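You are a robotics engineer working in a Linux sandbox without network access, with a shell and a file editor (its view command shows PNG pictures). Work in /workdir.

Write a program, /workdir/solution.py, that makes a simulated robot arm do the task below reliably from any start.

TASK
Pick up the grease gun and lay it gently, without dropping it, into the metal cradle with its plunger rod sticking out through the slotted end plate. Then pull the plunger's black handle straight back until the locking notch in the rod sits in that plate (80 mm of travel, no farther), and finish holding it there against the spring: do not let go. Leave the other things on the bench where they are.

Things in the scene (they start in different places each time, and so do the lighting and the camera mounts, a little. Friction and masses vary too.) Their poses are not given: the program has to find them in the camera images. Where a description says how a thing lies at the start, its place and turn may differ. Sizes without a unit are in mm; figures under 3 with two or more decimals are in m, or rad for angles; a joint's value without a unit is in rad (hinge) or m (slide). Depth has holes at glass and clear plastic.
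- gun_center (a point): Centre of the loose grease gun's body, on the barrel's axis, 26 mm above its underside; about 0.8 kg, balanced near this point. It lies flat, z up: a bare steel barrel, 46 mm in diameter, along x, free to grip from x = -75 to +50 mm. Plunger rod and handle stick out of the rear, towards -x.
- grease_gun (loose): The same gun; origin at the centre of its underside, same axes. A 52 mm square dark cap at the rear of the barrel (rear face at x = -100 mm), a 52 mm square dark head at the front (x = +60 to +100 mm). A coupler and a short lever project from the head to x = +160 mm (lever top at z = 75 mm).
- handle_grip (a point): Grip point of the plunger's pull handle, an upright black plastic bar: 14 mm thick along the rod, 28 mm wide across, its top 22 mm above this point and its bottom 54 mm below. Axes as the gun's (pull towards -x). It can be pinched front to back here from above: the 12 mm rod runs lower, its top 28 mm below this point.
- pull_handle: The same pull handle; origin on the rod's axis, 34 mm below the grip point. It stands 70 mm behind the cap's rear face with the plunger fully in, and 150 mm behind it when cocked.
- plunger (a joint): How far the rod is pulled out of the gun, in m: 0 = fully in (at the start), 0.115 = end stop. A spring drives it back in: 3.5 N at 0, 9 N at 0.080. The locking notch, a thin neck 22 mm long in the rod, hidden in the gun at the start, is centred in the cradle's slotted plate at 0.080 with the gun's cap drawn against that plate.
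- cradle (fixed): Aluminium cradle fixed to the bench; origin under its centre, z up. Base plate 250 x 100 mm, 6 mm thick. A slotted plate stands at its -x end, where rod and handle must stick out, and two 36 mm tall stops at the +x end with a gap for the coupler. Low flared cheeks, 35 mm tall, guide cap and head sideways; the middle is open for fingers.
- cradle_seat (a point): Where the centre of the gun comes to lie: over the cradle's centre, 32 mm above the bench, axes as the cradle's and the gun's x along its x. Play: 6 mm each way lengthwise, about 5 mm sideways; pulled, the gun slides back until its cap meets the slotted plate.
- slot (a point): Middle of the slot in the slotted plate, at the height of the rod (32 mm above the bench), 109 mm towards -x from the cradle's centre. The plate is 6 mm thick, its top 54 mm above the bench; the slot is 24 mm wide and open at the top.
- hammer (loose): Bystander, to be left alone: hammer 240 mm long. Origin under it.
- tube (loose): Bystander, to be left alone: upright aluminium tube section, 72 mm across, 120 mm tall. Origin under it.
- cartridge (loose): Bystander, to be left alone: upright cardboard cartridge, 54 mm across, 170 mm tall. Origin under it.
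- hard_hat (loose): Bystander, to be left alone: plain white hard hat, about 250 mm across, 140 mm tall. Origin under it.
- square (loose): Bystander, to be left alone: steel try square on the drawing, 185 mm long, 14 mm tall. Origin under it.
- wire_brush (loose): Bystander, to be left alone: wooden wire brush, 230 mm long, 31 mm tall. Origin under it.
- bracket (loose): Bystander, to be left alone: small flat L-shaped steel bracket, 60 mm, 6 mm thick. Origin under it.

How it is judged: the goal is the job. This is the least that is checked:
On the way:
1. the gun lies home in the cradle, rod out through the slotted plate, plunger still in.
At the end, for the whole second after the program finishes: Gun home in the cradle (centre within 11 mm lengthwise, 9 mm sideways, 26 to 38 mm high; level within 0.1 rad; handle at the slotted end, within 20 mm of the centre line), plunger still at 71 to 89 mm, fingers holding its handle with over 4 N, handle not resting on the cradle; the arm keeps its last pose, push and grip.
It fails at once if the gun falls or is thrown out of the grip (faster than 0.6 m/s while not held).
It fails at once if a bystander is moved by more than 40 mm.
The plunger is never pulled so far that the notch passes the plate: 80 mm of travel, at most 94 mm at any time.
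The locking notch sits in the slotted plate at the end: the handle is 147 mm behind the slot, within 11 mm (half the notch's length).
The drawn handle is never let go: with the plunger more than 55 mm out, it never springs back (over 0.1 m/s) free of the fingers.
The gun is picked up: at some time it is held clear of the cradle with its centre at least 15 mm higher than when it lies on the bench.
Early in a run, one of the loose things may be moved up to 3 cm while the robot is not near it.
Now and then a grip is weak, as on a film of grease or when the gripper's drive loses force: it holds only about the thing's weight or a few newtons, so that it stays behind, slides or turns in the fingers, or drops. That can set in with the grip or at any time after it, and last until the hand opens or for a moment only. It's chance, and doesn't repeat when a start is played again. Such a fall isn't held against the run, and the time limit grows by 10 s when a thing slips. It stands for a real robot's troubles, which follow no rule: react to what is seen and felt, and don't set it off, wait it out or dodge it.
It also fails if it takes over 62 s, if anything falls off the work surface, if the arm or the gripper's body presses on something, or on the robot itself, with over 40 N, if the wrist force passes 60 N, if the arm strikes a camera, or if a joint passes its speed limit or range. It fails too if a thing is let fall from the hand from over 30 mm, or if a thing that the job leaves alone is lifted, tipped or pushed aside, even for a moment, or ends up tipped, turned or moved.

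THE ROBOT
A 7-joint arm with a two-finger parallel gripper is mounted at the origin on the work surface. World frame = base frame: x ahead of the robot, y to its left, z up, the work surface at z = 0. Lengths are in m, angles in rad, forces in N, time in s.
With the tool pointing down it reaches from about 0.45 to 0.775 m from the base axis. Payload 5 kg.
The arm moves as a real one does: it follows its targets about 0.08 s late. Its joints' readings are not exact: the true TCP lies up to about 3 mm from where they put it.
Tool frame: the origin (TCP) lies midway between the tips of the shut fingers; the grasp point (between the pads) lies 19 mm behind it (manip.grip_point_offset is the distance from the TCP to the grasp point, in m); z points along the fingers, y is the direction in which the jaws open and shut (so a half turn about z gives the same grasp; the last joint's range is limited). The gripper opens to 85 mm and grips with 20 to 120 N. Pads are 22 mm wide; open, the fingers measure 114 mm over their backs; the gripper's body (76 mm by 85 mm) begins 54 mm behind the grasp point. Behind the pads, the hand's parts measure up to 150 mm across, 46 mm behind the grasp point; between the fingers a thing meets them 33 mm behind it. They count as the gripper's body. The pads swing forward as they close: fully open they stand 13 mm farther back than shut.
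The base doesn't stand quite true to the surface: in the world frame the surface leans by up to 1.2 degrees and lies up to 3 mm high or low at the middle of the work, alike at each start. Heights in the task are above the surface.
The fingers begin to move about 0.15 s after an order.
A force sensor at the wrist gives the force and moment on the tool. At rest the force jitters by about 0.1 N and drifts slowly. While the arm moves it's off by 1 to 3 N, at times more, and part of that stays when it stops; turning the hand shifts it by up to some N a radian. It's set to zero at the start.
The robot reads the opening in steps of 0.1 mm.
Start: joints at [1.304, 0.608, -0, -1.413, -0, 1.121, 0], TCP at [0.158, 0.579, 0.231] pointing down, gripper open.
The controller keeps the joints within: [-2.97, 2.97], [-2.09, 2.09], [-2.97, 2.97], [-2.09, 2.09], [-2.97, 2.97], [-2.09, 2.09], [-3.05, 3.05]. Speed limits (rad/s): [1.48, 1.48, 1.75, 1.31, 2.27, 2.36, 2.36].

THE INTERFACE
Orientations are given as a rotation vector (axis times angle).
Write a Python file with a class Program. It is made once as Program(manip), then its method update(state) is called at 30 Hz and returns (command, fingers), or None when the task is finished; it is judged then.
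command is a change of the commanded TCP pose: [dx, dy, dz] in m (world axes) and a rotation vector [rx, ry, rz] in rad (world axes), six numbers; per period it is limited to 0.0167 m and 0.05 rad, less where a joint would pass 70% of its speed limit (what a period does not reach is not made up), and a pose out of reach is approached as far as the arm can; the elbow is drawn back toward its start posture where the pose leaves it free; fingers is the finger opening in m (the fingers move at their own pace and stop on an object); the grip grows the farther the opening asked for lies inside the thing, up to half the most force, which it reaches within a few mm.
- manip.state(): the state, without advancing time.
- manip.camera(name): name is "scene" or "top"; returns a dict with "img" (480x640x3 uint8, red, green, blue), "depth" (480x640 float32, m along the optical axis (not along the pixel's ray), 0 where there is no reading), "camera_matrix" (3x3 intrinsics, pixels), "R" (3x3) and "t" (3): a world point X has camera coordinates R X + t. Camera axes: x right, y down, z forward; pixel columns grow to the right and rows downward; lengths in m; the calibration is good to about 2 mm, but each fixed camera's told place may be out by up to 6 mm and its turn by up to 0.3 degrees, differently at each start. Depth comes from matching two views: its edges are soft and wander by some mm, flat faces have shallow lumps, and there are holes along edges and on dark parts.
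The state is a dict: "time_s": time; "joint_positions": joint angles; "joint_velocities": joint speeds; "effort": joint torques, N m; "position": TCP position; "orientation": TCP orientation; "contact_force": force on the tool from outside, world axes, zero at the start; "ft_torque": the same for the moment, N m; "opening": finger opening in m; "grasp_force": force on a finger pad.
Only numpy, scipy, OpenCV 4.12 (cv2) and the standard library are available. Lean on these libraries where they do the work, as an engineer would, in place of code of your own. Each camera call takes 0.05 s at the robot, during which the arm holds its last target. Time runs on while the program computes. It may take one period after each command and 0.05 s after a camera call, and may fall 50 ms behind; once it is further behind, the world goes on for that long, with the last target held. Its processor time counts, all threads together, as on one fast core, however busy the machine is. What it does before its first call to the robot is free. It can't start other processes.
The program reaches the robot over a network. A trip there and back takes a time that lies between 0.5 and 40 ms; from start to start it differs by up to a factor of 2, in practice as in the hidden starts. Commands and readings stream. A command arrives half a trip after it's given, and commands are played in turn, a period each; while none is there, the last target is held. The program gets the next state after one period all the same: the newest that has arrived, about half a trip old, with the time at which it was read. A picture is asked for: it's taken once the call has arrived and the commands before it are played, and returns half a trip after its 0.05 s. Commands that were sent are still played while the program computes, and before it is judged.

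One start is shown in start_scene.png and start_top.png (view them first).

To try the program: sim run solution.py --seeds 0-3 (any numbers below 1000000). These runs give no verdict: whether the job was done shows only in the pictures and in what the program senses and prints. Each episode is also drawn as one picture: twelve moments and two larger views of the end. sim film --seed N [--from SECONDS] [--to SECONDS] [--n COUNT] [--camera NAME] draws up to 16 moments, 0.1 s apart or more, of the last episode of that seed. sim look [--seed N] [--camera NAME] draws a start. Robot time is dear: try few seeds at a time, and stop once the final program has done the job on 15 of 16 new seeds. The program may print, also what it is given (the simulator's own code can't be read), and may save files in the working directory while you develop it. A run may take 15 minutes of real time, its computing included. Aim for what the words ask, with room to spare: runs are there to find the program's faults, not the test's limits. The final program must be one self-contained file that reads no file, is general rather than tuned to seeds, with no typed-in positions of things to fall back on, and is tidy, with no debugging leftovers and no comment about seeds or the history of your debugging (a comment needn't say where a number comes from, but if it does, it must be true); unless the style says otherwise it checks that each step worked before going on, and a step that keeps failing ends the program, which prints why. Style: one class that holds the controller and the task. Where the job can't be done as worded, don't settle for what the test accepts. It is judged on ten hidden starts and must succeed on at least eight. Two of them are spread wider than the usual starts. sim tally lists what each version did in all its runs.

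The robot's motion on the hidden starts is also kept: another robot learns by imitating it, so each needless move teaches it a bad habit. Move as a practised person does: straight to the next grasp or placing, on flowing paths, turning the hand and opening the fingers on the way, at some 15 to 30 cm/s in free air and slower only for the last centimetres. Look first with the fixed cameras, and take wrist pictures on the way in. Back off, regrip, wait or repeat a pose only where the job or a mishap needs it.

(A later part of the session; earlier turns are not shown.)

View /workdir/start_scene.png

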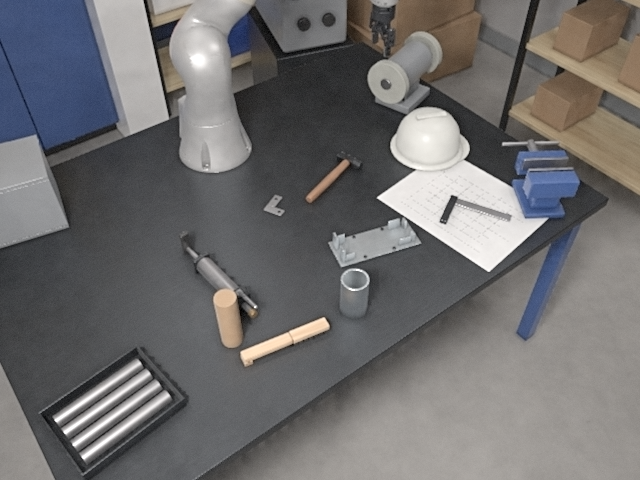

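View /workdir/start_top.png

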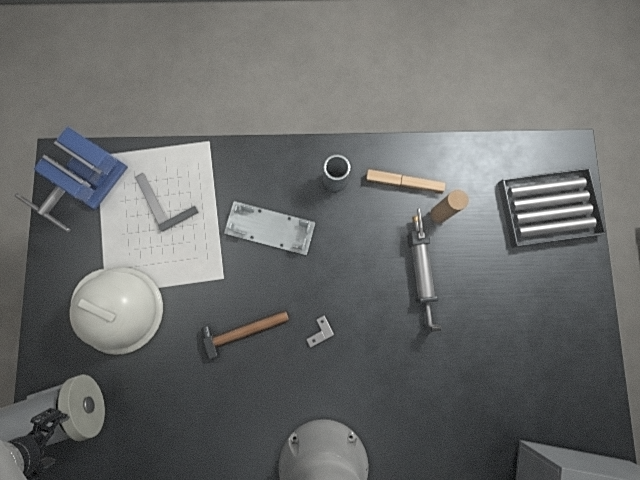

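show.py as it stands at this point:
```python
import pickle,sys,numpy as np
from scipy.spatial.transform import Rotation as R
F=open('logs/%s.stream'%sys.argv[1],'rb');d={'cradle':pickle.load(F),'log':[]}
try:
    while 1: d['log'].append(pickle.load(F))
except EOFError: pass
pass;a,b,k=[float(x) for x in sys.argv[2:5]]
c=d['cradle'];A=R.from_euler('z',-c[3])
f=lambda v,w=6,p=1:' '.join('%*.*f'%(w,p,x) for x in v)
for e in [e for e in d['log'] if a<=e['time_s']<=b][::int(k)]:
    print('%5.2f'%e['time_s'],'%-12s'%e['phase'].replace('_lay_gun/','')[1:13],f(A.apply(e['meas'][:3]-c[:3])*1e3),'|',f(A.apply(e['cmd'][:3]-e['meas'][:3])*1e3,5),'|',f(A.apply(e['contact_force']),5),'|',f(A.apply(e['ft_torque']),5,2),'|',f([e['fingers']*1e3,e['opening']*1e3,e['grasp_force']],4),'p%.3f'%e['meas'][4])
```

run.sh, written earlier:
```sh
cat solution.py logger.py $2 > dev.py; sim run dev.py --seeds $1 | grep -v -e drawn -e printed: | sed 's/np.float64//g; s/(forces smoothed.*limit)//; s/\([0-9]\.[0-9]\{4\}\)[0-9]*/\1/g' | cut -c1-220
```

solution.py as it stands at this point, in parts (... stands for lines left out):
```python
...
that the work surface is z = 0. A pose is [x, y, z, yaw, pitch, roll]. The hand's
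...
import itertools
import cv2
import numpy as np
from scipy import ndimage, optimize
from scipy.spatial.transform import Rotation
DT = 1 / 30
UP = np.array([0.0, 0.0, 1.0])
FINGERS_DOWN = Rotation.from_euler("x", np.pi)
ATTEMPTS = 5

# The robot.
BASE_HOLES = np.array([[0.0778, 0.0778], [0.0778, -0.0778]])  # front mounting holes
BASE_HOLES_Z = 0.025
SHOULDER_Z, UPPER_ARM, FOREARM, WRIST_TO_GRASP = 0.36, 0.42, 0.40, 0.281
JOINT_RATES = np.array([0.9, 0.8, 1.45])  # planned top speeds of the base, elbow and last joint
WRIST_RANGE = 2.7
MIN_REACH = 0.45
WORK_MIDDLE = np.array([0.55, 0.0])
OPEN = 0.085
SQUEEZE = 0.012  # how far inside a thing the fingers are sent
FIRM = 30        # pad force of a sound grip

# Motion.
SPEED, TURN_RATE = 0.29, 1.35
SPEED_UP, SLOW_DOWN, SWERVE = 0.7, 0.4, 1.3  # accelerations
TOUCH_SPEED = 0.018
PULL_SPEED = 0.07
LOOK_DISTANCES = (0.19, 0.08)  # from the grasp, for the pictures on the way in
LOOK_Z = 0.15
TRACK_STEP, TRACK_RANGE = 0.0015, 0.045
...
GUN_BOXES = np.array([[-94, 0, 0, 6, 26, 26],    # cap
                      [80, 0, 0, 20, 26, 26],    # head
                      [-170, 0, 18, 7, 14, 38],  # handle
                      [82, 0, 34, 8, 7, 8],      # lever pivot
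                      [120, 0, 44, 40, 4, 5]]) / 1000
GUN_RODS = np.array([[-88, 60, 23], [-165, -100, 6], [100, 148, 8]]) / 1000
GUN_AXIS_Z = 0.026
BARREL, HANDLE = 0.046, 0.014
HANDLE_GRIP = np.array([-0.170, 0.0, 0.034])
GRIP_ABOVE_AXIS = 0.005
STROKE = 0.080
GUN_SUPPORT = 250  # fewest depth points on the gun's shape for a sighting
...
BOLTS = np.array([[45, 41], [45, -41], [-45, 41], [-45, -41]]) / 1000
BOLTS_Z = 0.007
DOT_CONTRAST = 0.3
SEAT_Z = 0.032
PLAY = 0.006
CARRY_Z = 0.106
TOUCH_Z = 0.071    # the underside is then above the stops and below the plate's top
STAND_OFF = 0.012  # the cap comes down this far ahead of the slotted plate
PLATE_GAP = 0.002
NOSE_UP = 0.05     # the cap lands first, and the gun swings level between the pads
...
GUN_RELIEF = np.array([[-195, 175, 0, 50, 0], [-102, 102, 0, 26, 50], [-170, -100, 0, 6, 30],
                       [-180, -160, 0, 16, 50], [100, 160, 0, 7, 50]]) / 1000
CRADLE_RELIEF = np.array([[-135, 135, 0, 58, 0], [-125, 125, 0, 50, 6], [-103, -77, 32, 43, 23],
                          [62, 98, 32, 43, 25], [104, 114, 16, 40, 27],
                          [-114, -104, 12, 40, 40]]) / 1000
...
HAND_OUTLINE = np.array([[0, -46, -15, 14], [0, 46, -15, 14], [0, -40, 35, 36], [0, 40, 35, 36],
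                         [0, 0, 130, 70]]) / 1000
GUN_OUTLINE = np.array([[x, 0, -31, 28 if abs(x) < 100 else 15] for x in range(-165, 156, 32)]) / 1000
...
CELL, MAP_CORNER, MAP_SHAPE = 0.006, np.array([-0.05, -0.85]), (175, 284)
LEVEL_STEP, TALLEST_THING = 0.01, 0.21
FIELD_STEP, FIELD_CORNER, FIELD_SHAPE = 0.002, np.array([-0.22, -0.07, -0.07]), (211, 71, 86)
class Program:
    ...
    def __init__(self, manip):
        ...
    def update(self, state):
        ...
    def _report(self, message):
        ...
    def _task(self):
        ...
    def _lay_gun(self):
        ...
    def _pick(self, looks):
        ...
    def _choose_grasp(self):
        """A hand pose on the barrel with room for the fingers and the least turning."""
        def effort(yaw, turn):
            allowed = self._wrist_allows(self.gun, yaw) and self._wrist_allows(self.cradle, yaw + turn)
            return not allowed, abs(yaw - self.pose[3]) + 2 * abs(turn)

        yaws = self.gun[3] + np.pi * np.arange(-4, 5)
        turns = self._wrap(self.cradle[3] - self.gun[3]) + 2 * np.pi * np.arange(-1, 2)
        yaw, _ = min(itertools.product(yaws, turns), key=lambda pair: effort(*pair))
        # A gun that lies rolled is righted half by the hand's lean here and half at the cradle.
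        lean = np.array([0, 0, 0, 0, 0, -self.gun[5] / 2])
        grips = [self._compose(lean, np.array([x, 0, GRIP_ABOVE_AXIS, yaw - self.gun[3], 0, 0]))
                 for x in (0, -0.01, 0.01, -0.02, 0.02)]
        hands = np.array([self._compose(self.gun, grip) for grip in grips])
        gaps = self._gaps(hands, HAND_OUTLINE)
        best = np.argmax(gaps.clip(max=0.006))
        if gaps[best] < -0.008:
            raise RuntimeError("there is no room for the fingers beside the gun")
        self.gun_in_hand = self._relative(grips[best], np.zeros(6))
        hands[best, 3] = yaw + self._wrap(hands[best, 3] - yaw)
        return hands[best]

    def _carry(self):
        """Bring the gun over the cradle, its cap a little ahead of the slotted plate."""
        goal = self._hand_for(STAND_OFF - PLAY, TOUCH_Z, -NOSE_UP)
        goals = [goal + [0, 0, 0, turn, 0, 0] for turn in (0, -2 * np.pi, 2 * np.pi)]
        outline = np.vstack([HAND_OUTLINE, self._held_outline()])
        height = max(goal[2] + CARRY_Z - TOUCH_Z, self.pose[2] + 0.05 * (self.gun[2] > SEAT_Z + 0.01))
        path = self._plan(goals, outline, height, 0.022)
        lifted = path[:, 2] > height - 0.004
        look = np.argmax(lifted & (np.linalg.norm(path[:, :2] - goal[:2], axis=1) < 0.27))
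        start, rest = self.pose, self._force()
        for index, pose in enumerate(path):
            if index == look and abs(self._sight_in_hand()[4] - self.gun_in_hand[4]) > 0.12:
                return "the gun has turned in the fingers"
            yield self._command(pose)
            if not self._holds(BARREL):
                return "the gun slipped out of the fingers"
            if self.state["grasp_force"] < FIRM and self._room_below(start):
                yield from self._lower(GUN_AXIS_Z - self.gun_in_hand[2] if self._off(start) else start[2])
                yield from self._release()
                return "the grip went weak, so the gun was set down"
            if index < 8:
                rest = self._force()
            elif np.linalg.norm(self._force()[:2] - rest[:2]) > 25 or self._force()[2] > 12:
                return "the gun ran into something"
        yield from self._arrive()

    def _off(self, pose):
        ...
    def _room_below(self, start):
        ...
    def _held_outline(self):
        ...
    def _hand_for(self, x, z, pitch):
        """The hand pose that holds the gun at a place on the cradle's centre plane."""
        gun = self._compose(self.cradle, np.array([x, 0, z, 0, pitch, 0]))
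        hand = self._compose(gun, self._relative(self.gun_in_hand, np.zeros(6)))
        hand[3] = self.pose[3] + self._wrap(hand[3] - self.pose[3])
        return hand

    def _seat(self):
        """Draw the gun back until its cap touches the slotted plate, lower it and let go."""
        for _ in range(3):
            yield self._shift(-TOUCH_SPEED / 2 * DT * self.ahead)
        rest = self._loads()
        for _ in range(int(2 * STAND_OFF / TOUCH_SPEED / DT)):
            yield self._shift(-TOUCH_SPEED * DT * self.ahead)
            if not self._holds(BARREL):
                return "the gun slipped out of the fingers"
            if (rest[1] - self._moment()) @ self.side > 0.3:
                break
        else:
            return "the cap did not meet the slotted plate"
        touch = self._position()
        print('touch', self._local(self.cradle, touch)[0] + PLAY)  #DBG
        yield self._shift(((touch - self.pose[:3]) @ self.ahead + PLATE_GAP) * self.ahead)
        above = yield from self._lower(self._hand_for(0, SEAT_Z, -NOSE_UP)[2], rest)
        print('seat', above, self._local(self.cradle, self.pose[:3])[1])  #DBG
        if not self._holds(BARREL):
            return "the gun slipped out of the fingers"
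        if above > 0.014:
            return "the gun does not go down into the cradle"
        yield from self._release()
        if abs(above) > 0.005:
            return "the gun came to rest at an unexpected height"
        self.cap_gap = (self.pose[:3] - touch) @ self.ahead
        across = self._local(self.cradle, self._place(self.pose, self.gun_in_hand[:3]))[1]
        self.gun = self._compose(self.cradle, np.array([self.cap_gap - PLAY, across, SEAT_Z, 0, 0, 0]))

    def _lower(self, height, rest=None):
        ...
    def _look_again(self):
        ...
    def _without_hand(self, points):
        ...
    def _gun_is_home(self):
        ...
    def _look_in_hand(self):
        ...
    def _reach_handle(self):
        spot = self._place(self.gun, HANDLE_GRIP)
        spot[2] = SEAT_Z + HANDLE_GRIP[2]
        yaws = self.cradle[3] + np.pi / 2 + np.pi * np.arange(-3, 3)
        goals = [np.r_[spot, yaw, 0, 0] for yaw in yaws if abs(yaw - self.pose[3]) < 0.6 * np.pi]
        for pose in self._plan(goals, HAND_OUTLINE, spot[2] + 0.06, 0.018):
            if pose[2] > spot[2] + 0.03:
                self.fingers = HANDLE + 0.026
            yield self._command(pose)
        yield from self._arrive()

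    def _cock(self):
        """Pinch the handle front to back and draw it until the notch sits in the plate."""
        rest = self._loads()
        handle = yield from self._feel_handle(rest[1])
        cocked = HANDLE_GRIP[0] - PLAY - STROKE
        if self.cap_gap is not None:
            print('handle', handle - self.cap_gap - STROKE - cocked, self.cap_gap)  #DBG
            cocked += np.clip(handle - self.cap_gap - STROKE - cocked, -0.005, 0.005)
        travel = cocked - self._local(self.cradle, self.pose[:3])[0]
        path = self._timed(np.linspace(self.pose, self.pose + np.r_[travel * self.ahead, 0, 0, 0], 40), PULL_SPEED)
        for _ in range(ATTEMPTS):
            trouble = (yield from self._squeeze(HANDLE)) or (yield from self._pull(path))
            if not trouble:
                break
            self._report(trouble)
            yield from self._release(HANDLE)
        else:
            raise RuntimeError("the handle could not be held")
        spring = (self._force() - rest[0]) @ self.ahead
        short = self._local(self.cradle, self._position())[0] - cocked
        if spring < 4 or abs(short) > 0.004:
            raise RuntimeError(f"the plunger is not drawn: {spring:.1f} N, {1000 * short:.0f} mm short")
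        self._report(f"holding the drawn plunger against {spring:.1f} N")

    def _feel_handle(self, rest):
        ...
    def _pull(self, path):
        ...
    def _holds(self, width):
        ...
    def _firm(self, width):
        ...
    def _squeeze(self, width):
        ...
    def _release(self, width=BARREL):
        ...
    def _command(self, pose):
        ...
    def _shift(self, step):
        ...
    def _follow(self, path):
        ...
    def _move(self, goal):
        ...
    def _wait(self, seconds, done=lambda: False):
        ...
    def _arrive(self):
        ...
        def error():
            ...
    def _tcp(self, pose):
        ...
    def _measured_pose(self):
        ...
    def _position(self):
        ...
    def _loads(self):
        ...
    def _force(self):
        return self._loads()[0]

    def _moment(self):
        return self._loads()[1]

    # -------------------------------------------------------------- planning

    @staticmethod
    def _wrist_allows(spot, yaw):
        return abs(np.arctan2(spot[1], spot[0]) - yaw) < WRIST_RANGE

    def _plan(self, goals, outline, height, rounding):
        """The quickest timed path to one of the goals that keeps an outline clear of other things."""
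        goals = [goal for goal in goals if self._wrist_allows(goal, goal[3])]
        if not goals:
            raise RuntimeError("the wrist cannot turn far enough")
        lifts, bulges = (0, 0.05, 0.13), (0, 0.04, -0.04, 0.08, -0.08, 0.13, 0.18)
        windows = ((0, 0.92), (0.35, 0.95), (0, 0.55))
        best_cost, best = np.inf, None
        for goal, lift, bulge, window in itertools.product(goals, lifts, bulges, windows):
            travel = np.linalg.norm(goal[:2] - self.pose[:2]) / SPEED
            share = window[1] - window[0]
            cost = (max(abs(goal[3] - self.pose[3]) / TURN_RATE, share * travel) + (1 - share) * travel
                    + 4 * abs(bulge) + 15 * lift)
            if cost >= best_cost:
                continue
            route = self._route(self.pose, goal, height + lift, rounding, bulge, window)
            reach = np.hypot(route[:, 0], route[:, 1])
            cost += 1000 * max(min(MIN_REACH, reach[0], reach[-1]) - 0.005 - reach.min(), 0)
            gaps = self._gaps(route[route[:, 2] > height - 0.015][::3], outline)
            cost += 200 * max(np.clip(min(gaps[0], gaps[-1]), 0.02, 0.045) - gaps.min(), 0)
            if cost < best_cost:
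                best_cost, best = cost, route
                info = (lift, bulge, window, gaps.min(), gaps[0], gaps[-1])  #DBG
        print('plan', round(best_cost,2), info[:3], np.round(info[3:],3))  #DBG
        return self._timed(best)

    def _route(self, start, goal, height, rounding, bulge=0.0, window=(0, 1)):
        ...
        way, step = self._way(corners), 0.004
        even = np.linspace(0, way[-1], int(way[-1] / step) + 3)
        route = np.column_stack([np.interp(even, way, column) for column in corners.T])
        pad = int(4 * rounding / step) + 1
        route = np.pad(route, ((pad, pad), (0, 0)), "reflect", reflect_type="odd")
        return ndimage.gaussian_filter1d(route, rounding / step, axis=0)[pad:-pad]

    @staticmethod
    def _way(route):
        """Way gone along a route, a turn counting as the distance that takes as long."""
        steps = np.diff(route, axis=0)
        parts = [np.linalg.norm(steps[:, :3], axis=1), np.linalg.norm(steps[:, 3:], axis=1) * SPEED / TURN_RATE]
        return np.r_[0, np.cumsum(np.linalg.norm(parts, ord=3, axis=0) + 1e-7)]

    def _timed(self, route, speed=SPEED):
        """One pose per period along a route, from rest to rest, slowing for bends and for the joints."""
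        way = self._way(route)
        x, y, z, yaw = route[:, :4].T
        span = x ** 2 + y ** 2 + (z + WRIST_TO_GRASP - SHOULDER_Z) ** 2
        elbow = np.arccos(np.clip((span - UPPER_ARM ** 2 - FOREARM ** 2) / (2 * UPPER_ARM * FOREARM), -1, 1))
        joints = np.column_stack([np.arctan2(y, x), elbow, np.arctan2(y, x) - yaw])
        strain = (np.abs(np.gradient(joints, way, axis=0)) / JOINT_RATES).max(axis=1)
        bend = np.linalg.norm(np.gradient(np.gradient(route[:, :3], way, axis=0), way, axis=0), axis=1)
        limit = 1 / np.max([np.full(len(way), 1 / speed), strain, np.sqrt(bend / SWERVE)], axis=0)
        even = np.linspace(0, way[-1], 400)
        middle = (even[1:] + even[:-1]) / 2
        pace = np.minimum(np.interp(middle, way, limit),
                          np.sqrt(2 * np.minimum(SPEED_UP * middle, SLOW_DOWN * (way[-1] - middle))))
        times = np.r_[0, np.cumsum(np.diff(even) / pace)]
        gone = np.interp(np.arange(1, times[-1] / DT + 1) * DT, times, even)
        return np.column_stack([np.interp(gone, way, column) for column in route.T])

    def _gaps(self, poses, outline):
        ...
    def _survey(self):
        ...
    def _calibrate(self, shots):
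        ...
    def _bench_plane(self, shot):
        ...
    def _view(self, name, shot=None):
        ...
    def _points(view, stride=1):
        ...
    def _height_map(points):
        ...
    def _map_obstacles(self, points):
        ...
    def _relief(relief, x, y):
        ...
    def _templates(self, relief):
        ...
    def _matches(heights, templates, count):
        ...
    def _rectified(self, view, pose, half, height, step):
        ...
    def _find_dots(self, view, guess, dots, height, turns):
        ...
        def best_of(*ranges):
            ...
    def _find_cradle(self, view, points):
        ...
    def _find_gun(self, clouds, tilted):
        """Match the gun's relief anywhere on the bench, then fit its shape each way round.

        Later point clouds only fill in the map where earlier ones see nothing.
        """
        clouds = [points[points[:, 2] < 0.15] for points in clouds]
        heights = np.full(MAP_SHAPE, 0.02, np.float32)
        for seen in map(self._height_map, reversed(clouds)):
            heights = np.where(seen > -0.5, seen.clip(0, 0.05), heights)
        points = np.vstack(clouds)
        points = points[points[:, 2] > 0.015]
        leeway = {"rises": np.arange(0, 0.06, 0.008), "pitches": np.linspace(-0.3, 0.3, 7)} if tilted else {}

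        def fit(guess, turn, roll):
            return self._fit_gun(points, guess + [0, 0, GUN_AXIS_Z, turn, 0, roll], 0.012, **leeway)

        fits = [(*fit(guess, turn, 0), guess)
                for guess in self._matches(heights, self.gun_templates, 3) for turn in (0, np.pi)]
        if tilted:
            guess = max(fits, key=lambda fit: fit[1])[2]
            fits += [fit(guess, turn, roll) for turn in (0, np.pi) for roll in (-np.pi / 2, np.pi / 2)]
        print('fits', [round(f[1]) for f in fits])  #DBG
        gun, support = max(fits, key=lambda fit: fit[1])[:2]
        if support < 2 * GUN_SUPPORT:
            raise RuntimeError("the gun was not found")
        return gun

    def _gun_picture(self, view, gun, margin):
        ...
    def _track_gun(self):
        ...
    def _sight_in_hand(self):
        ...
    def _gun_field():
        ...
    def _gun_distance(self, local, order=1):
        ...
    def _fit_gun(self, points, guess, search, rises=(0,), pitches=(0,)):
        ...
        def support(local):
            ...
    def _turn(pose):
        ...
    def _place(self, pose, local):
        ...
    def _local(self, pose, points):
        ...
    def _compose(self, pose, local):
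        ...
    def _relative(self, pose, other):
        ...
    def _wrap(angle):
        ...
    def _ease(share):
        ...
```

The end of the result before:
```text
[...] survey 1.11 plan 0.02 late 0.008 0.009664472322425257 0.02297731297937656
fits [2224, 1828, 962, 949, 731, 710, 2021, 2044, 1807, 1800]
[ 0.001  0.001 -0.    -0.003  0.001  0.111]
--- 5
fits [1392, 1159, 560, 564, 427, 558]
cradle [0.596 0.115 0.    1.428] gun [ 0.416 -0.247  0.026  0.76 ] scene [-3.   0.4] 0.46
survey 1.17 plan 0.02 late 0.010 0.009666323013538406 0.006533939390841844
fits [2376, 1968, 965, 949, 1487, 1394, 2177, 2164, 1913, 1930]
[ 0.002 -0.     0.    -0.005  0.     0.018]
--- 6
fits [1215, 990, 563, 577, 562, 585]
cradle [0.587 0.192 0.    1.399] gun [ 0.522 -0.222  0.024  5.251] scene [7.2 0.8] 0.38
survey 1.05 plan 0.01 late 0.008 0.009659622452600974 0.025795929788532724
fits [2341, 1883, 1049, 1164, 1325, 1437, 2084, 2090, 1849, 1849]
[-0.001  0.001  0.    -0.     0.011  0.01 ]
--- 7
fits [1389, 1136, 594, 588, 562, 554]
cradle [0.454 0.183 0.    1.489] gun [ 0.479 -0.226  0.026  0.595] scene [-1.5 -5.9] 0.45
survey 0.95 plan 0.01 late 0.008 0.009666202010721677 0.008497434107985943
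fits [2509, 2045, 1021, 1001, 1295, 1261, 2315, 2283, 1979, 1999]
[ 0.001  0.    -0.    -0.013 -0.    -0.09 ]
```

```bash
cd /workdir; sed -i 's/support < 2 \* GUN_SUPPORT/support < 3 * GUN_SUPPORT/' solution.py; sh run.sh 10-19 | grep -v -e fits -e track
```

```text
seed 10: ran (18.54 s, 0.3 s of it while the program computed)
  peaks : {'wrist_N': 15.5, 'joint_speed': 0.47}
    cradle [0.542 0.183 0.    1.35 ] gun [ 0.472 -0.33   0.025  5.318] scene [5.1 9.1] 0.35
    plan 3.83 (0, 0.13, (0, 0.92)) [0.088 0.53  0.141]
    LOG 6552
    late [  7.  -20.7]
    late [-0.9  1.2]
    plan 2.74 (0, -0.04, (0.35, 0.95)) [0.024 0.025 0.14 ]
    sight [ 0.008 -0.013 -0.001 -0.006  0.017  0.034] 306
    touch -0.0019
    seat -0.0033 0.0001
    plan 1.21 (0, 0, (0, 0.92)) [0.195 0.216 0.233]
    handle 0.0 0.0026
    17.2 s: holding the drawn plunger against 8.9 N
seed 11: ran (16.67 s, 0.35 s of it while the program computed)
  peaks : {'wrist_N': 17.49, 'joint_speed': 0.5}
    cradle [0.635 0.037 0.    1.268] gun [ 0.575 -0.221  0.026  6.133] scene [-5.9 -5.5] 0.38
    plan 3.26 (0, 0.04, (0, 0.92)) [0.088 0.53  0.181]
    LOG 7137
    late [-8.3 25.5]
    late [0. 0.]
    plan 1.44 (0, -0.08, (0, 0.92)) [0.053 0.135 0.068]
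    sight [ 0.005 -0.001 -0.007  0.02   0.026  0.   ] 454
    touch -0.0019
    seat 0.0008 -7.7538e-06
    plan 1.21 (0, 0, (0, 0.92)) [0.06  0.061 0.136]
    handle -0.0033 0.0025
    15.4 s: holding the drawn plunger against 9.6 N
seed 12: ran (17.12 s, 0.23 s of it while the program computed)
  peaks : {'wrist_N': 19.2, 'joint_speed': 0.42}
    cradle [0.563 0.29  0.    1.361] gun [ 0.506 -0.283  0.026  1.026] scene [8.7 2.2] 0.41
    plan 3.72 (0, 0.13, (0, 0.92)) [0.1   0.53  0.118]
    LOG 8996
    late [-13.3   9.8]
    late [0. 0.]
    plan 1.98 (0, 0, (0, 0.92)) [0.093 0.123 0.093]
    sight [-0.01  -0.    -0.002 -0.034 -0.012 -0.147] 595
    touch 0.0002
    seat -0.0008 0.0001
    plan 1.21 (0, 0, (0, 0.92)) [0.15  0.15  0.245]
    handle 0.0 0.0024
    15.8 s: holding the drawn plunger against 9.9 N
seed 13: ran (17.59 s, 0.46 s of it while the program computed)
  peaks : {'wrist_N': 17.46, 'joint_speed': 0.58}
    cradle [0.544 0.192 0.    1.421] gun [ 0.502 -0.257  0.025  3.361] scene [-0.7  2.1] 0.34
    plan 3.43 (0, 0.08, (0, 0.92)) [0.103 0.53  0.194]
    LOG 2744
    late [ -6.2 -27.5]
    late [0. 0.]
    plan 1.67 (0, 0, (0, 0.92)) [0.104 0.163 0.115]
    sight [ 0.004  0.001  0.    -0.063  0.001  0.442] 381
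    touch -0.0002
    seat -0.0005 6.5037e-05
    plan 1.21 (0, 0, (0, 0.92)) [0.17  0.221 0.17 ]
    handle -5.5511e-17 0.0025
    16.3 s: holding the drawn plunger against 9.0 N
seed 14: ran (18.43 s, 0.36 s of it while the program computed)
  peaks : {'wrist_N': 17.32, 'joint_speed': 0.59}
    cradle [0.677 0.122 0.    1.825] gun [ 0.547 -0.271  0.024  4.531] scene [-2.2  0.5] 0.34
    plan 3.54 (0, 0.08, (0, 0.92)) [0.09  0.53  0.145]
    LOG 6147
    late [20.4 -5.3]
    late [0. 0.]
    plan 2.44 (0, -0.08, (0, 0.92)) [0.027 0.087 0.027]
    sight [-8.000e-03 -1.000e-03  1.000e-03 -6.202e+00  2.000e-03 -1.500e-01] 598
    touch -0.0094
    seat -0.0013 -0.0001
    plan 1.35 (0, 0, (0, 0.92)) [0.019 0.131 0.02 ]
    handle 0.0006 0.0027
    17.1 s: holding the drawn plunger against 9.0 N
seed 15: ran (17.97 s, 0.37 s of it while the program computed)
  peaks : {'wrist_N': 19.02, 'joint_speed': 0.6}
    cradle [0.549 0.236 0.    1.279] gun [ 0.462 -0.27   0.025  3.665] scene [2.1 3.5] 0.37
    plan 3.63 (0, 0.13, (0, 0.92)) [0.078 0.53  0.175]
    LOG 9598
    late [0. 0.]
    late [0. 0.]
    plan 1.91 (0, 0, (0, 0.92)) [0.084 0.166 0.084]
    sight [ 5.000e-03 -1.600e-02 -1.000e-03 -6.161e+00 -6.000e-03 -3.250e-01] 348
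    touch 0.0009
    seat -0.0013 0.0001
    plan 1.21 (0, 0, (0, 0.92)) [0.15  0.15  0.281]
    handle 0.0 0.0024
    16.6 s: holding the drawn plunger against 9.1 N
seed 16: ran (17.12 s, 0.37 s of it while the program computed)
  peaks : {'wrist_N': 25.47, 'joint_speed': 0.56}
    cradle [0.58  0.206 0.    1.466] gun [ 0.394 -0.249  0.025  3.003] scene [4.4 3.6] 0.41
    plan 3.69 (0, 0.18, (0, 0.92)) [0.1   0.53  0.243]
    LOG 5926
    late [ -6.9 -17.2]
    late [0. 0.]
    plan 1.78 (0, 0, (0, 0.92)) [0.15  0.15  0.161]
    sight [ 0.009 -0.007  0.002 -0.021 -0.055  0.011] 443
    touch 0.0027
    seat -0.0001 5.2264e-05
    plan 1.21 (0, 0, (0, 0.92)) [0.162 0.224 0.162]
    handle -0.0013 0.0024
    15.8 s: holding the drawn plunger against 9.7 N
seed 17: ran (17.48 s, 0.45 s of it while the program computed)
  peaks : {'wrist_N': 20.58, 'joint_speed': 0.43}
    cradle [0.649 0.113 0.    1.485] gun [ 0.435 -0.288  0.025  1.533] scene [0.1 1. ] 0.33
    plan 3.65 (0, 0.13, (0, 0.92)) [0.111 0.53  0.198]
    LOG 4142
    late [0. 0.]
    late [  0.9 -16.5]
    plan 1.64 (0, 0, (0, 0.92)) [0.077 0.18  0.08 ]
    sight [-0.009  0.01  -0.001  0.011 -0.011 -0.036] 626
    touch 7.5300e-06
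    seat -0.0006 6.6093e-05
    plan 1.21 (0, 0, (0, 0.92)) [0.049 0.094 0.084]
    handle 0.0 0.0027
    16.2 s: holding the drawn plunger against 8.9 N
seed 18: ran (19.61 s, 0.42 s of it while the program computed)
  peaks : {'wrist_N': 17.07, 'joint_speed': 0.58}
    cradle [0.521 0.135 0.    1.298] gun [ 0.453 -0.385  0.024  4.498] scene [10.4  7.5] 0.36
    plan 3.99 (0, 0.13, (0, 0.92)) [0.11 0.53 0.11]
    LOG 0885
    late [ 3.4 30. ]
    late [0. 0.]
    plan 2.51 (0, 0, (0, 0.92)) [0.119 0.119 0.186]
    sight [-6.000e-03 -8.000e-03  2.000e-03 -6.213e+00 -3.700e-02  9.000e-03] 473
    touch -0.0015
    seat -0.0025 -0.0004
    plan 1.21 (0, 0, (0, 0.92)) [0.216 0.219 0.267]
    handle -5.5511e-17 0.0026
    18.3 s: holding the drawn plunger against 9.7 N
seed 19: ran (18.5 s, 0.37 s of it while the program computed)
  peaks : {'wrist_N': 20.05, 'joint_speed': 0.53}
    cradle [0.475 0.247 0.    1.295] gun [ 0.368 -0.388  0.026  2.944] scene [-2.9  0.8] 0.38
    plan 4.13 (0, 0.18, (0, 0.92)) [0.112 0.53  0.155]
    LOG 2932
    late [19.1 11.5]
    late [0. 0.]
    plan 2.35 (0, 0.04, (0, 0.92)) [0.046 0.046 0.078]
    sight [ 8.000e-03 -8.000e-03 -2.000e-03 -6.257e+00 -1.200e-02  9.000e-02] 458
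    touch -0.0006
    seat 0.0019 -0.0003
    plan 1.21 (0, 0, (0, 0.92)) [0.104 0.104 0.225]
    handle -5.5511e-17 0.0029
    17.2 s: holding the drawn plunger against 9.3 N
10 run
```

```bash
cd /workdir; ls -t pics | head -12; python3 - <<'E'
import pickle,glob,numpy as np
for f in sorted(glob.glob('logs/*.pkl')):
    L=pickle.load(open(f,'rb'))['log']
    c=[e for e in L if 'carry' in e['phase'] or ('seat' in e['phase'] and e['fingers']<.04)][3:]
    h=[e for e in L if 'pull' in e['phase']][2:]
    F=np.array([e['contact_force'] for e in L if 'carry' in e['phase']])[8:]
    print(f,'%.1f %.1f'%(min(e['grasp_force'] for e in c),min([e['grasp_force'] for e in h]or[0])),'Fz %.1f %.1f Fxy %.1f'%(F[:,2].min(),F[:,2].max(),np.linalg.norm(F[:,:2]-F[0,:2],axis=1).max()),np.abs([e['joint_positions'] for e in L]).max(0).round(2))
E
```

```text
film_31_19.png
film_31_18.png
film_31_17.png
film_31_16.png
film_31_15.png
film_31_14.png
film_31_13.png
film_31_12.png
film_31_11.png
film_31_10.png
g.png
film_21_6.png
logs/0648.pkl 62.4 0.0 Fz -11.0 -5.2 Fxy 6.1 [1.3  0.91 0.51 1.97 0.48 1.12 2.37]
logs/0812.pkl 62.2 58.3 Fz -11.5 -2.8 Fxy 7.5 [1.3  0.91 0.29 1.91 0.27 1.12 1.43]
logs/0885.pkl 62.1 58.3 Fz -10.0 -2.7 Fxy 5.6 [1.3  0.9  0.49 1.95 0.54 1.12 2.11]
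logs/1452.pkl 62.3 58.3 Fz -11.8 -1.3 Fxy 8.6 [1.3  1.09 0.44 1.92 0.43 1.12 1.97]
logs/1691.pkl 62.2 58.3 Fz -11.1 -2.4 Fxy 8.1 [1.3  0.86 0.32 2.03 0.31 1.12 1.15]
logs/2744.pkl 62.2 58.3 Fz -10.4 -3.2 Fxy 7.1 [1.3  0.89 0.39 1.97 0.43 1.12 1.94]
logs/2932.pkl 62.2 58.3 Fz -11.5 -6.4 Fxy 7.6 [1.3  0.86 0.37 2.09 0.42 1.12 2.21]
logs/4142.pkl 62.3 58.3 Fz -10.8 -2.3 Fxy 8.4 [1.3  1.01 0.29 1.96 0.27 1.12 2.22]
logs/4859.pkl 62.1 0.0 Fz -12.2 -5.5 Fxy 10.6 [1.3  0.95 0.37 1.89 0.34 1.12 1.34]
logs/5926.pkl 62.6 58.3 Fz -13.1 -5.2 Fxy 7.4 [1.3  0.93 0.39 1.96 0.44 1.12 1.91]
logs/6147.pkl 62.1 58.3 Fz -10.6 -3.6 Fxy 5.4 [1.3  1.17 0.42 1.91 0.45 1.12 1.9 ]
logs/6552.pkl 62.2 58.3 Fz -10.8 -3.8 Fxy 5.0 [1.3  0.94 0.42 1.93 0.36 1.12 1.02]
logs/7062.pkl 61.4 0.0 Fz -11.3 -3.0 Fxy 5.9 [1.3  0.94 0.46 1.9  0.35 1.12 1.03]
logs/7110.pkl 61.9 0.0 Fz -15.9 -4.6 Fxy 6.2 [1.3  0.95 0.27 1.95 0.25 1.12 1.83]
logs/7137.pkl 62.1 58.2 Fz -10.0 -4.2 Fxy 6.1 [1.3  0.96 0.32 1.96 0.27 1.12 1.24]
logs/7435.pkl 62.2 0.0 Fz -10.8 -4.6 Fxy 7.1 [1.3  1.   0.33 1.98 0.34 1.12 1.39]
logs/8996.pkl 62.4 58.3 Fz -12.3 -5.4 Fxy 8.4 [1.3  0.95 0.3  1.83 0.28 1.12 1.62]
logs/9247.pkl 62.3 0.0 Fz -12.0 -4.5 Fxy 7.1 [1.3  1.03 0.44 1.94 0.4  1.12 1.18]
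logs/9598.pkl 62.2 58.3 Fz -9.8 -4.0 Fxy 5.9 [1.3  0.9  0.42 1.92 0.47 1.12 2.16]
```

View /workdir/pics/film_31_14.png

```bash
cd /workdir; python3 - <<'E'
import pickle,numpy as np
L=pickle.load(open('logs/2932.pkl','rb'))['log']
for e in L[::6]:
    if abs(e['joint_positions'][3])>2.0: print(round(e['time_s'],1),e['phase'],e['joint_positions'].round(3),e['meas'][:3].round(3),np.hypot(*e['meas'][:2]).round(3),((e['cmd']-e['meas'])[:3]*1e3).round(1))
print(max(abs(e['joint_positions'][3]) for e in L))
E
python3 show.py 6147 4.4 5.6 2
```

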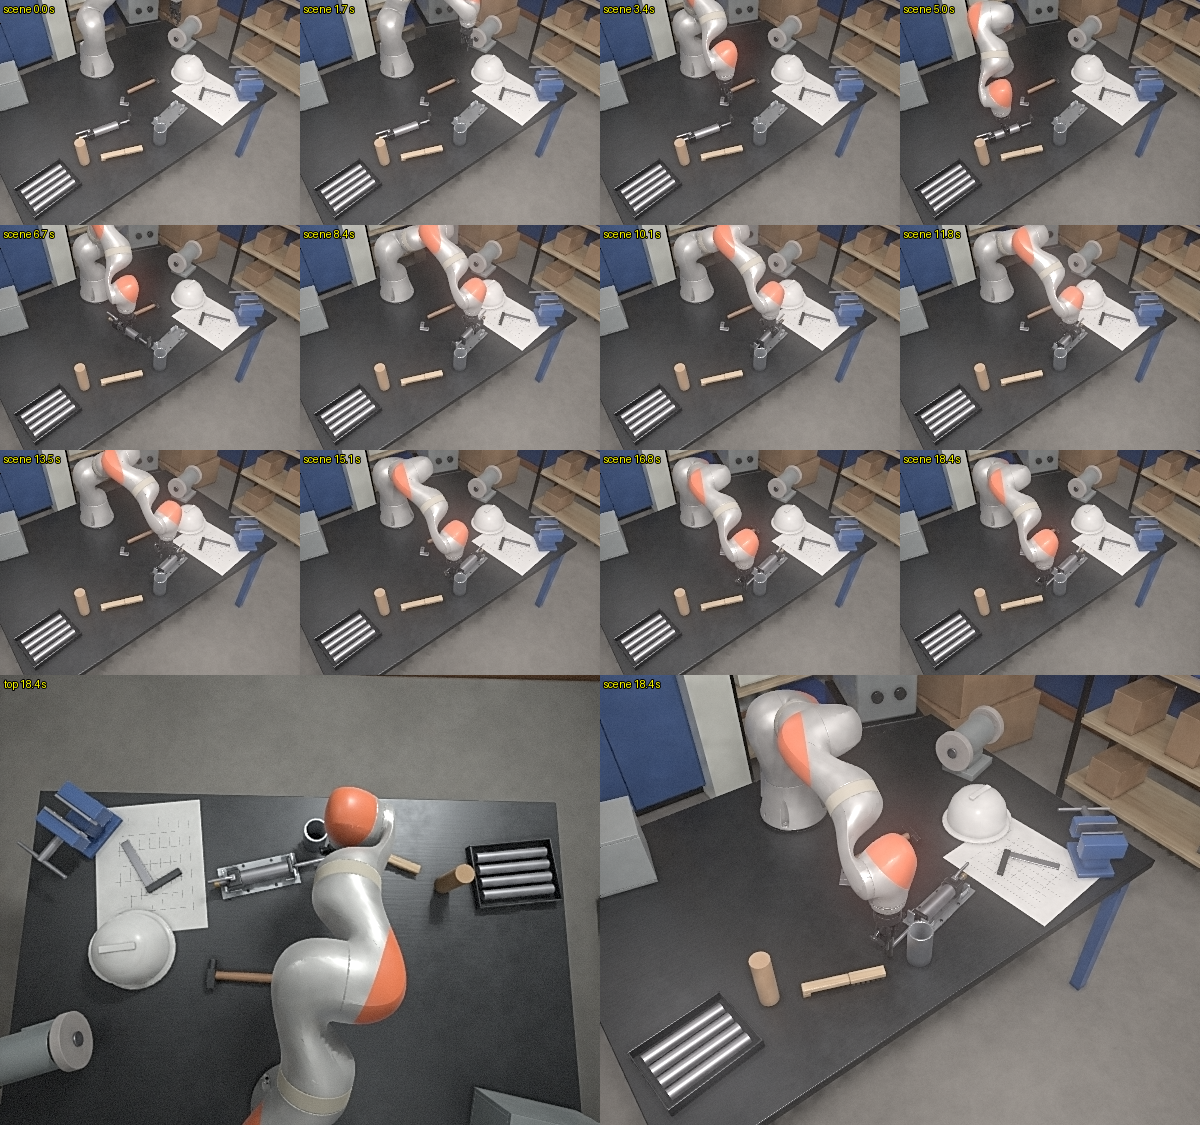

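```text
14.5 _reach_handle [-0.012  0.534  0.256 -2.02  -0.234  0.604  0.694] [0.43  0.086 0.117] 0.439 [ -1.8  -5.2 -19.6]
14.7 _reach_handle [-1.000e-03  5.970e-01  2.290e-01 -2.031e+00 -2.590e-01  5.300e-01
  6.890e-01] [0.429 0.081 0.087] 0.436 [ -0.   -0.1 -13.1]
14.9 _reach_handle [ 0.017  0.636  0.206 -2.031 -0.266  0.49   0.695] [0.429 0.081 0.069] 0.436 [ 0.1  0.  -3.3]
15.1 _cock/_feel_handle [ 0.024  0.643  0.198 -2.03  -0.262  0.482  0.691] [0.429 0.081 0.066] 0.436 [ 0. -0.  0.]
15.3 _cock/_feel_handle [ 0.024  0.643  0.198 -2.03  -0.261  0.482  0.691] [0.429 0.081 0.066] 0.436 [0. 0. 0.]
15.5 _cock/_feel_handle [ 0.024  0.643  0.198 -2.03  -0.261  0.482  0.691] [0.429 0.081 0.066] 0.436 [0.  0.1 0. ]
15.7 _cock/_pull [ 0.022  0.642  0.196 -2.032 -0.26   0.48   0.687] [0.428 0.079 0.066] 0.436 [-2.1 -7.1 -0. ]
15.9 _cock/_pull [ 1.000e-03  6.350e-01  1.890e-01 -2.047e+00 -2.520e-01  4.700e-01
  6.550e-01] [0.425 0.067 0.066] 0.43 [-2.5 -8.6 -0. ]
16.1 _cock/_pull [-0.024  0.627  0.183 -2.064 -0.245  0.46   0.62 ] [0.421 0.054 0.066] 0.424 [-2.4 -8.6 -0. ]
16.3 _cock/_pull [-0.055  0.621  0.182 -2.079 -0.246  0.451  0.59 ] [0.417 0.041 0.066] 0.419 [-2.5 -8.7 -0. ]
16.5 _cock/_pull [-0.087  0.615  0.181 -2.092 -0.246  0.443  0.56 ] [0.413 0.027 0.066] 0.414 [-2.5 -8.7 -0. ]
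16.7 _cock/_pull [-0.121  0.615  0.184 -2.092 -0.249  0.444  0.529] [0.414 0.014 0.066] 0.414 [-6.9 -8.8 -0.1]
16.9 _cock/_pull [-0.15   0.616  0.186 -2.092 -0.25   0.446  0.504] [0.414 0.003 0.066] 0.414 [-7.7 -1.9 -0.1]
17.1 _cock/_pull [-0.151  0.615  0.183 -2.092 -0.246  0.446  0.497] [0.414 0.002 0.066] 0.414 [-7.7 -0.7 -0.1]
2.092324088573929
 4.42 pick/_follow -356.9  205.9   64.9 |  -0.6  -0.0 -18.0 |   1.2  -0.5  -2.7 |  0.03  0.03 -0.00 | 85.0 85.0  0.0 p0.000
 4.48 pick/_follow -357.3  205.9   54.5 |  -0.3  -0.1 -14.7 |   0.5   0.2  -0.1 |  0.01  0.00 -0.00 | 85.0 85.0  0.0 p-0.000
 4.55 pick/_follow -357.5  206.0   46.0 |  -0.2  -0.1 -11.5 |   0.6  -0.6  -0.8 |  0.01  0.00 -0.02 | 85.0 85.0  0.0 p-0.000
 4.62 pick/_follow -357.5  206.0   39.2 |  -0.1  -0.1  -8.0 |  -0.2   0.5  -0.7 |  0.01 -0.00 -0.01 | 34.0 85.0  0.0 p-0.000
 4.68 pick/_follow -357.6  206.0   34.2 |  -0.1  -0.1  -5.1 |  -0.3   0.3  -1.4 |  0.02  0.00  0.00 | 34.0 85.0  0.0 p-0.000
 4.75 pick/_squeez -357.6  206.0   31.0 |  -0.1  -0.1  -1.9 |   0.3  -0.3  -0.3 |  0.02  0.01 -0.01 | 34.0 85.0  0.0 p-0.000
 4.82 pick/_squeez -357.6  206.0   29.4 |  -0.1  -0.1  -0.3 |   0.5   0.0  -1.2 |  0.01  0.00  0.00 | 34.0 81.6  0.0 p-0.000
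 4.88 pick/_squeez -357.6  206.0   29.1 |  -0.0  -0.1   0.0 |   0.2  -0.2  -0.4 |  0.02  0.01 -0.01 | 34.0 72.8  0.0 p-0.000
 4.95 pick/_squeez -357.7  205.9   29.1 |  -0.0  -0.0   0.0 |   0.1  -0.3  -0.4 |  0.01  0.01  0.00 | 34.0 63.4  0.0 p-0.000
 5.02 pick/_squeez -357.7  205.9   29.1 |  -0.0  -0.0   0.0 |   0.2  -0.1  -0.2 |  0.02 -0.00 -0.00 | 34.0 53.7  0.1 p-0.000
 5.08 carry        -357.8  205.7   29.3 |   0.1   0.2   1.0 |   7.2   6.8  31.4 |  1.46 -1.62  0.26 | 34.0 44.4 57.6 p0.000
 5.15 carry        -357.9  205.6   29.7 |   0.2   0.3   4.6 |  -0.8  -1.5   1.7 | -0.32  0.23  0.12 | 34.0 44.3 60.6 p0.000
 5.22 carry        -357.5  206.1   31.0 |  -0.2  -0.2  10.6 |   0.2   0.3  -9.5 |  0.05 -0.05  0.01 | 34.0 44.1 62.1 p-0.000
 5.28 carry        -357.4  206.3   35.4 |  -0.3  -0.4  16.5 |  -0.0   0.2 -10.1 |  0.01 -0.01 -0.01 | 34.0 44.1 62.1 p-0.000
 5.35 carry        -357.3  206.3   43.1 |  -0.2  -0.3  22.4 |  -0.8  -0.6  -9.5 | -0.00 -0.01  0.00 | 34.0 44.1 62.1 p-0.000
 5.42 carry        -357.3  206.3   54.0 |   0.4  -0.3  28.1 |  -0.7   0.8 -10.1 |  0.02  0.01  0.00 | 34.0 44.1 62.1 p-0.000
 5.48 carry        -357.1  206.2   67.9 |   3.4   0.1  30.3 |   0.0   1.5 -10.1 | -0.03  0.01  0.01 | 34.0 44.1 62.1 p-0.000
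 5.55 carry        -356.0  206.4   84.4 |   8.4   0.7  21.8 |  -3.0  -1.5  -5.6 | -0.01  0.16  0.01 | 34.0 44.1 62.2 p0.000
```

```bash
cd /workdir; python3 - <<'E'
s=open('solution.py').read()
def rep(a,b):
    global s
    assert s.count(a)==1,a
    s=s.replace(a,b)
def between(a,b,new):
    global s
    i=s.index(a);j=s.index(b,i);s=s[:i]+new+s[j:]
between("        yaws = self.cradle[3] + np.pi / 2","        for pose in self._plan(goals, HAND","""        # Leaning about the rod keeps the pads flat on the handle and the whole stroke within reach.
        lean = max((self._lean(spot - drawn * self.ahead) for drawn in (0, STROKE)), key=np.linalg.norm)
        frame = np.r_[spot, self.cradle[3], 0, lean @ self.ahead]
        goals = [self._near_yaw(self._compose(frame, np.array([0, 0, 0, turn, 0, 0])), self.pose[3])
                 for turn in (-np.pi / 2, np.pi / 2)]
""")
rep("""        hand[3] = self.pose[3] + self._wrap(hand[3] - self.pose[3])
        return hand
""","""        return self._near_yaw(hand, self.pose[3])
""")
between("        # A gun that lies rolled","        gaps = self._gaps(hands","""        # A gun that lies rolled is righted half by the hand's lean here and half at the cradle.
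        lean_x, lean_y, _ = self._turn(self.gun).inv().apply(self._lean(self.gun)) / 2
        lean = np.array([0, 0, 0, 0, lean_y, lean_x - self.gun[5] / 2])
        grips = [self._compose(lean, np.array([x, 0, GRIP_ABOVE_AXIS, yaw - self.gun[3], 0, 0]))
                 for x in (0, -0.01, 0.01, -0.02, 0.02)]
        hands = np.array([self._near_yaw(self._compose(self.gun, grip), yaw) for grip in grips])
""".replace(" / 2\n        lean = np","\n        lean = np"))
rep("        hands[best, 3] = yaw + self._wrap(hands[best, 3] - yaw)\n","")
rep('''    def _plan(self''','''    @staticmethod
    def _lean(spot):
        """The rotation vector by which the hand must lean to keep the wrist within reach over a spot."""
        reach = np.hypot(spot[0], spot[1])
        angle = np.clip((np.clip(reach, *WRIST_REACH) - reach) / WRIST_TO_GRASP, -0.3, 0.3)
        return angle * np.array([-spot[1], spot[0], 0]) / reach

    def _plan(self''')
rep("MIN_REACH = 0.45\n","MIN_REACH = 0.45              # for paths through free air\nWRIST_REACH = (0.435, 0.775)  # outside it the hand leans\n")
between("        x, y, z, yaw = route[:, :4].T","        elbow = np.arccos","""        wrist = route[:, :3] + Rotation.from_euler("ZYX", route[:, 3:]).apply(WRIST_TO_GRASP * UP)
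        span = np.sum((wrist - SHOULDER_Z * UP) ** 2, axis=1)
        bearing = np.arctan2(wrist[:, 1], wrist[:, 0])
""")
rep("np.column_stack([np.arctan2(y, x), elbow, np.arctan2(y, x) - yaw])","np.column_stack([bearing, elbow, bearing - route[:, 3]])")
rep('''    @staticmethod
    def _wrap(''','''    def _near_yaw(self, pose, yaw):
        """The same pose, with its yaw counted from the nearest whole turn to another."""
        return np.r_[pose[:3], yaw + self._wrap(pose[3] - yaw), pose[4:]]

    @staticmethod
    def _wrap(''')
rep("int(2 * STAND_OFF / TOUCH_SPEED / DT)","int(2.5 * STAND_OFF / TOUCH_SPEED / DT)")
rep("""        raise RuntimeError(f"the plunger is not drawn""" if False else "        short = self._local(self.cradle, self._position())[0] - cocked\n","        short = self._local(self.cradle, self._position())[0] - cocked\n        print('end', ((self._position() - self.pose[:3]) * 1000).round(1), 'q4', self.state['joint_positions'][3])  #DBG\n")
open('solution.py','w').write(s)
E
cat > inj.py <<'E'


_Log = Program
class Program(_Log):
    # mode: (phase, trigger, opening, duration, spoof force)
    t0 = None; done = False
    def update(s, st):
        ph, trig, op, dur, spoof = MODE
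        if s.t0 is not None and not s.done and spoof and abs(st['opening'] - op) < .004: st = dict(st, grasp_force=60.)
        return super().update(st)
    def inject(s, st, out):
        ph, trig, op, dur, spoof = MODE
        if s.done or not hasattr(s, 'gun_in_hand'): return out
        if s.t0 is None and ph in s._phase() and trig(s):
            s.t0 = st['time_s']; print('INJECT', s.t0)
        if s.t0 is not None:
            if st['time_s'] - s.t0 > dur or s.fingers > op + .003: s.done = True; return out
            return out[0], op
        return out
def dist(s): return np.linalg.norm(s.pose[:2] - s.cradle[:2])
E
t(){ (cat inj.py; echo "MODE=$2") > m.py; sh run.sh $1 m.py | grep -v -e track -e late; }; 
t 19 "('pull', lambda s: s._local(s.cradle,s.pose[:3])[0]<-.225, .0165, 99, False)"
t 12 "('carry', lambda s: True, .0462, 99, True)"
t 11 "('carry', lambda s: dist(s)<.25, .05, .3, False)"
```

```text
seed 19: ran (20.35 s, 0.25 s of it while the program computed)
  peaks : {'wrist_N': 20.07, 'joint_speed': 0.54}
    fits [1427, 1146, 497, 533, 534, 539]
    cradle [0.475 0.247 0.    1.295] gun [ 0.368 -0.388  0.026  2.944] scene [-2.9  0.8] 0.38
    plan 4.13 (0, 0.18, (0, 0.92)) [0.112 0.53  0.155]
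    LOG 2932
    plan 2.35 (0, 0.04, (0, 0.92)) [0.046 0.046 0.078]
    sight [ 7.00e-03 -8.00e-03  3.00e-03 -6.25e+00 -1.40e-02  1.19e-01] 496
    touch -0.0006
    seat 0.0001 -0.0001
    plan 1.21 (0, 0, (0, 0.92)) [0.104 0.104 0.224]
    handle -0.0026 0.0028
    INJECT 15.7
    16.8 s: the grip on the handle went weak, so the plunger was eased back in
    end [0.  0.5 0. ] q4 -2.0438
    19.0 s: holding the drawn plunger against 9.3 N
1 run
seed 12: ran (24.89 s, 0.28 s of it while the program computed)
  peaks : {'wrist_N': 19.21, 'joint_speed': 0.39}
    fits [1265, 1007, 522, 530, 735, 776]
    cradle [0.563 0.29  0.    1.361] gun [ 0.506 -0.283  0.026  1.026] scene [8.7 2.2] 0.41
    plan 3.72 (0, 0.13, (0, 0.92)) [0.1   0.53  0.118]
    LOG 8996
    plan 1.98 (0, 0, (0, 0.92)) [0.093 0.123 0.093]
    INJECT 5.0917
    sight [ 0. -0.  0.  0.  0. -0.] 0
    sight [ 0. -0. -0.  0.  0.  0.] 0
    inhand [0. 0. 0. 0. 0. 0.]
    plan 0.11 (0, 0, (0, 0.92)) [0.095 0.106 0.095]
    sight [-0.  0. -0.  0.  0.  0.] 0
    sight [-0. -0.  0.  0.  0.  0.] 0
    inhand [0. 0. 0. 0. 0. 0.]
    plan 0.11 (0, 0, (0, 0.92)) [0.095 0.106 0.095]
    sight [ 0. -0. -0.  0.  0.  0.] 0
    sight [ 0. -0.  0.  0.  0.  0.] 0
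    inhand [0. 0. 0. 0. 0. 0.]
    plan 0.11 (0, 0, (0, 0.92)) [0.095 0.106 0.095]
    sight [ 0.  0. -0.  0.  0.  0.] 0
    sight [-0. -0. -0.  0.  0.  0.] 0
    inhand [0. 0. 0. 0. 0. 0.]
    plan 0.11 (0, 0, (0, 0.92)) [0.095 0.106 0.095]
    sight [ 0. -0.  0. -0.  0.  0.] 0
    sight [ 0. -0. -0.  0.  0.  0.] 0
    inhand [0. 0. 0. 0. 0. 0.]
    23.6 s: stopping: the gun could not be laid in the cradle
1 run
seed 11: ran (8.43 s, 0.72 s of it while the program computed)
  peaks : {'wrist_N': 22.24, 'joint_speed': 0.42}
    fits [1217, 993, 573, 615, 520, 516]
    cradle [0.635 0.037 0.    1.268] gun [ 0.575 -0.221  0.026  6.133] scene [-5.9 -5.5] 0.38
    plan 3.26 (0, 0.04, (0, 0.92)) [0.088 0.53  0.181]
    LOG 7137
    plan 1.44 (0, -0.08, (0, 0.92)) [0.053 0.135 0.068]
    INJECT 4.975
    5.7 s: the grip went weak, so the gun was set down
    fits [968, 931, 666, 863, 1356, 1373, 1336, 1350, 1486, 1433]
    again [ 0.685 -0.597  0.013  6.373  0.019 -1.323] [-0.59  -0.236  0.013 -1.179  0.019 -1.323]
    6.6 s: stopping: the gun lies on its side
1 run
```

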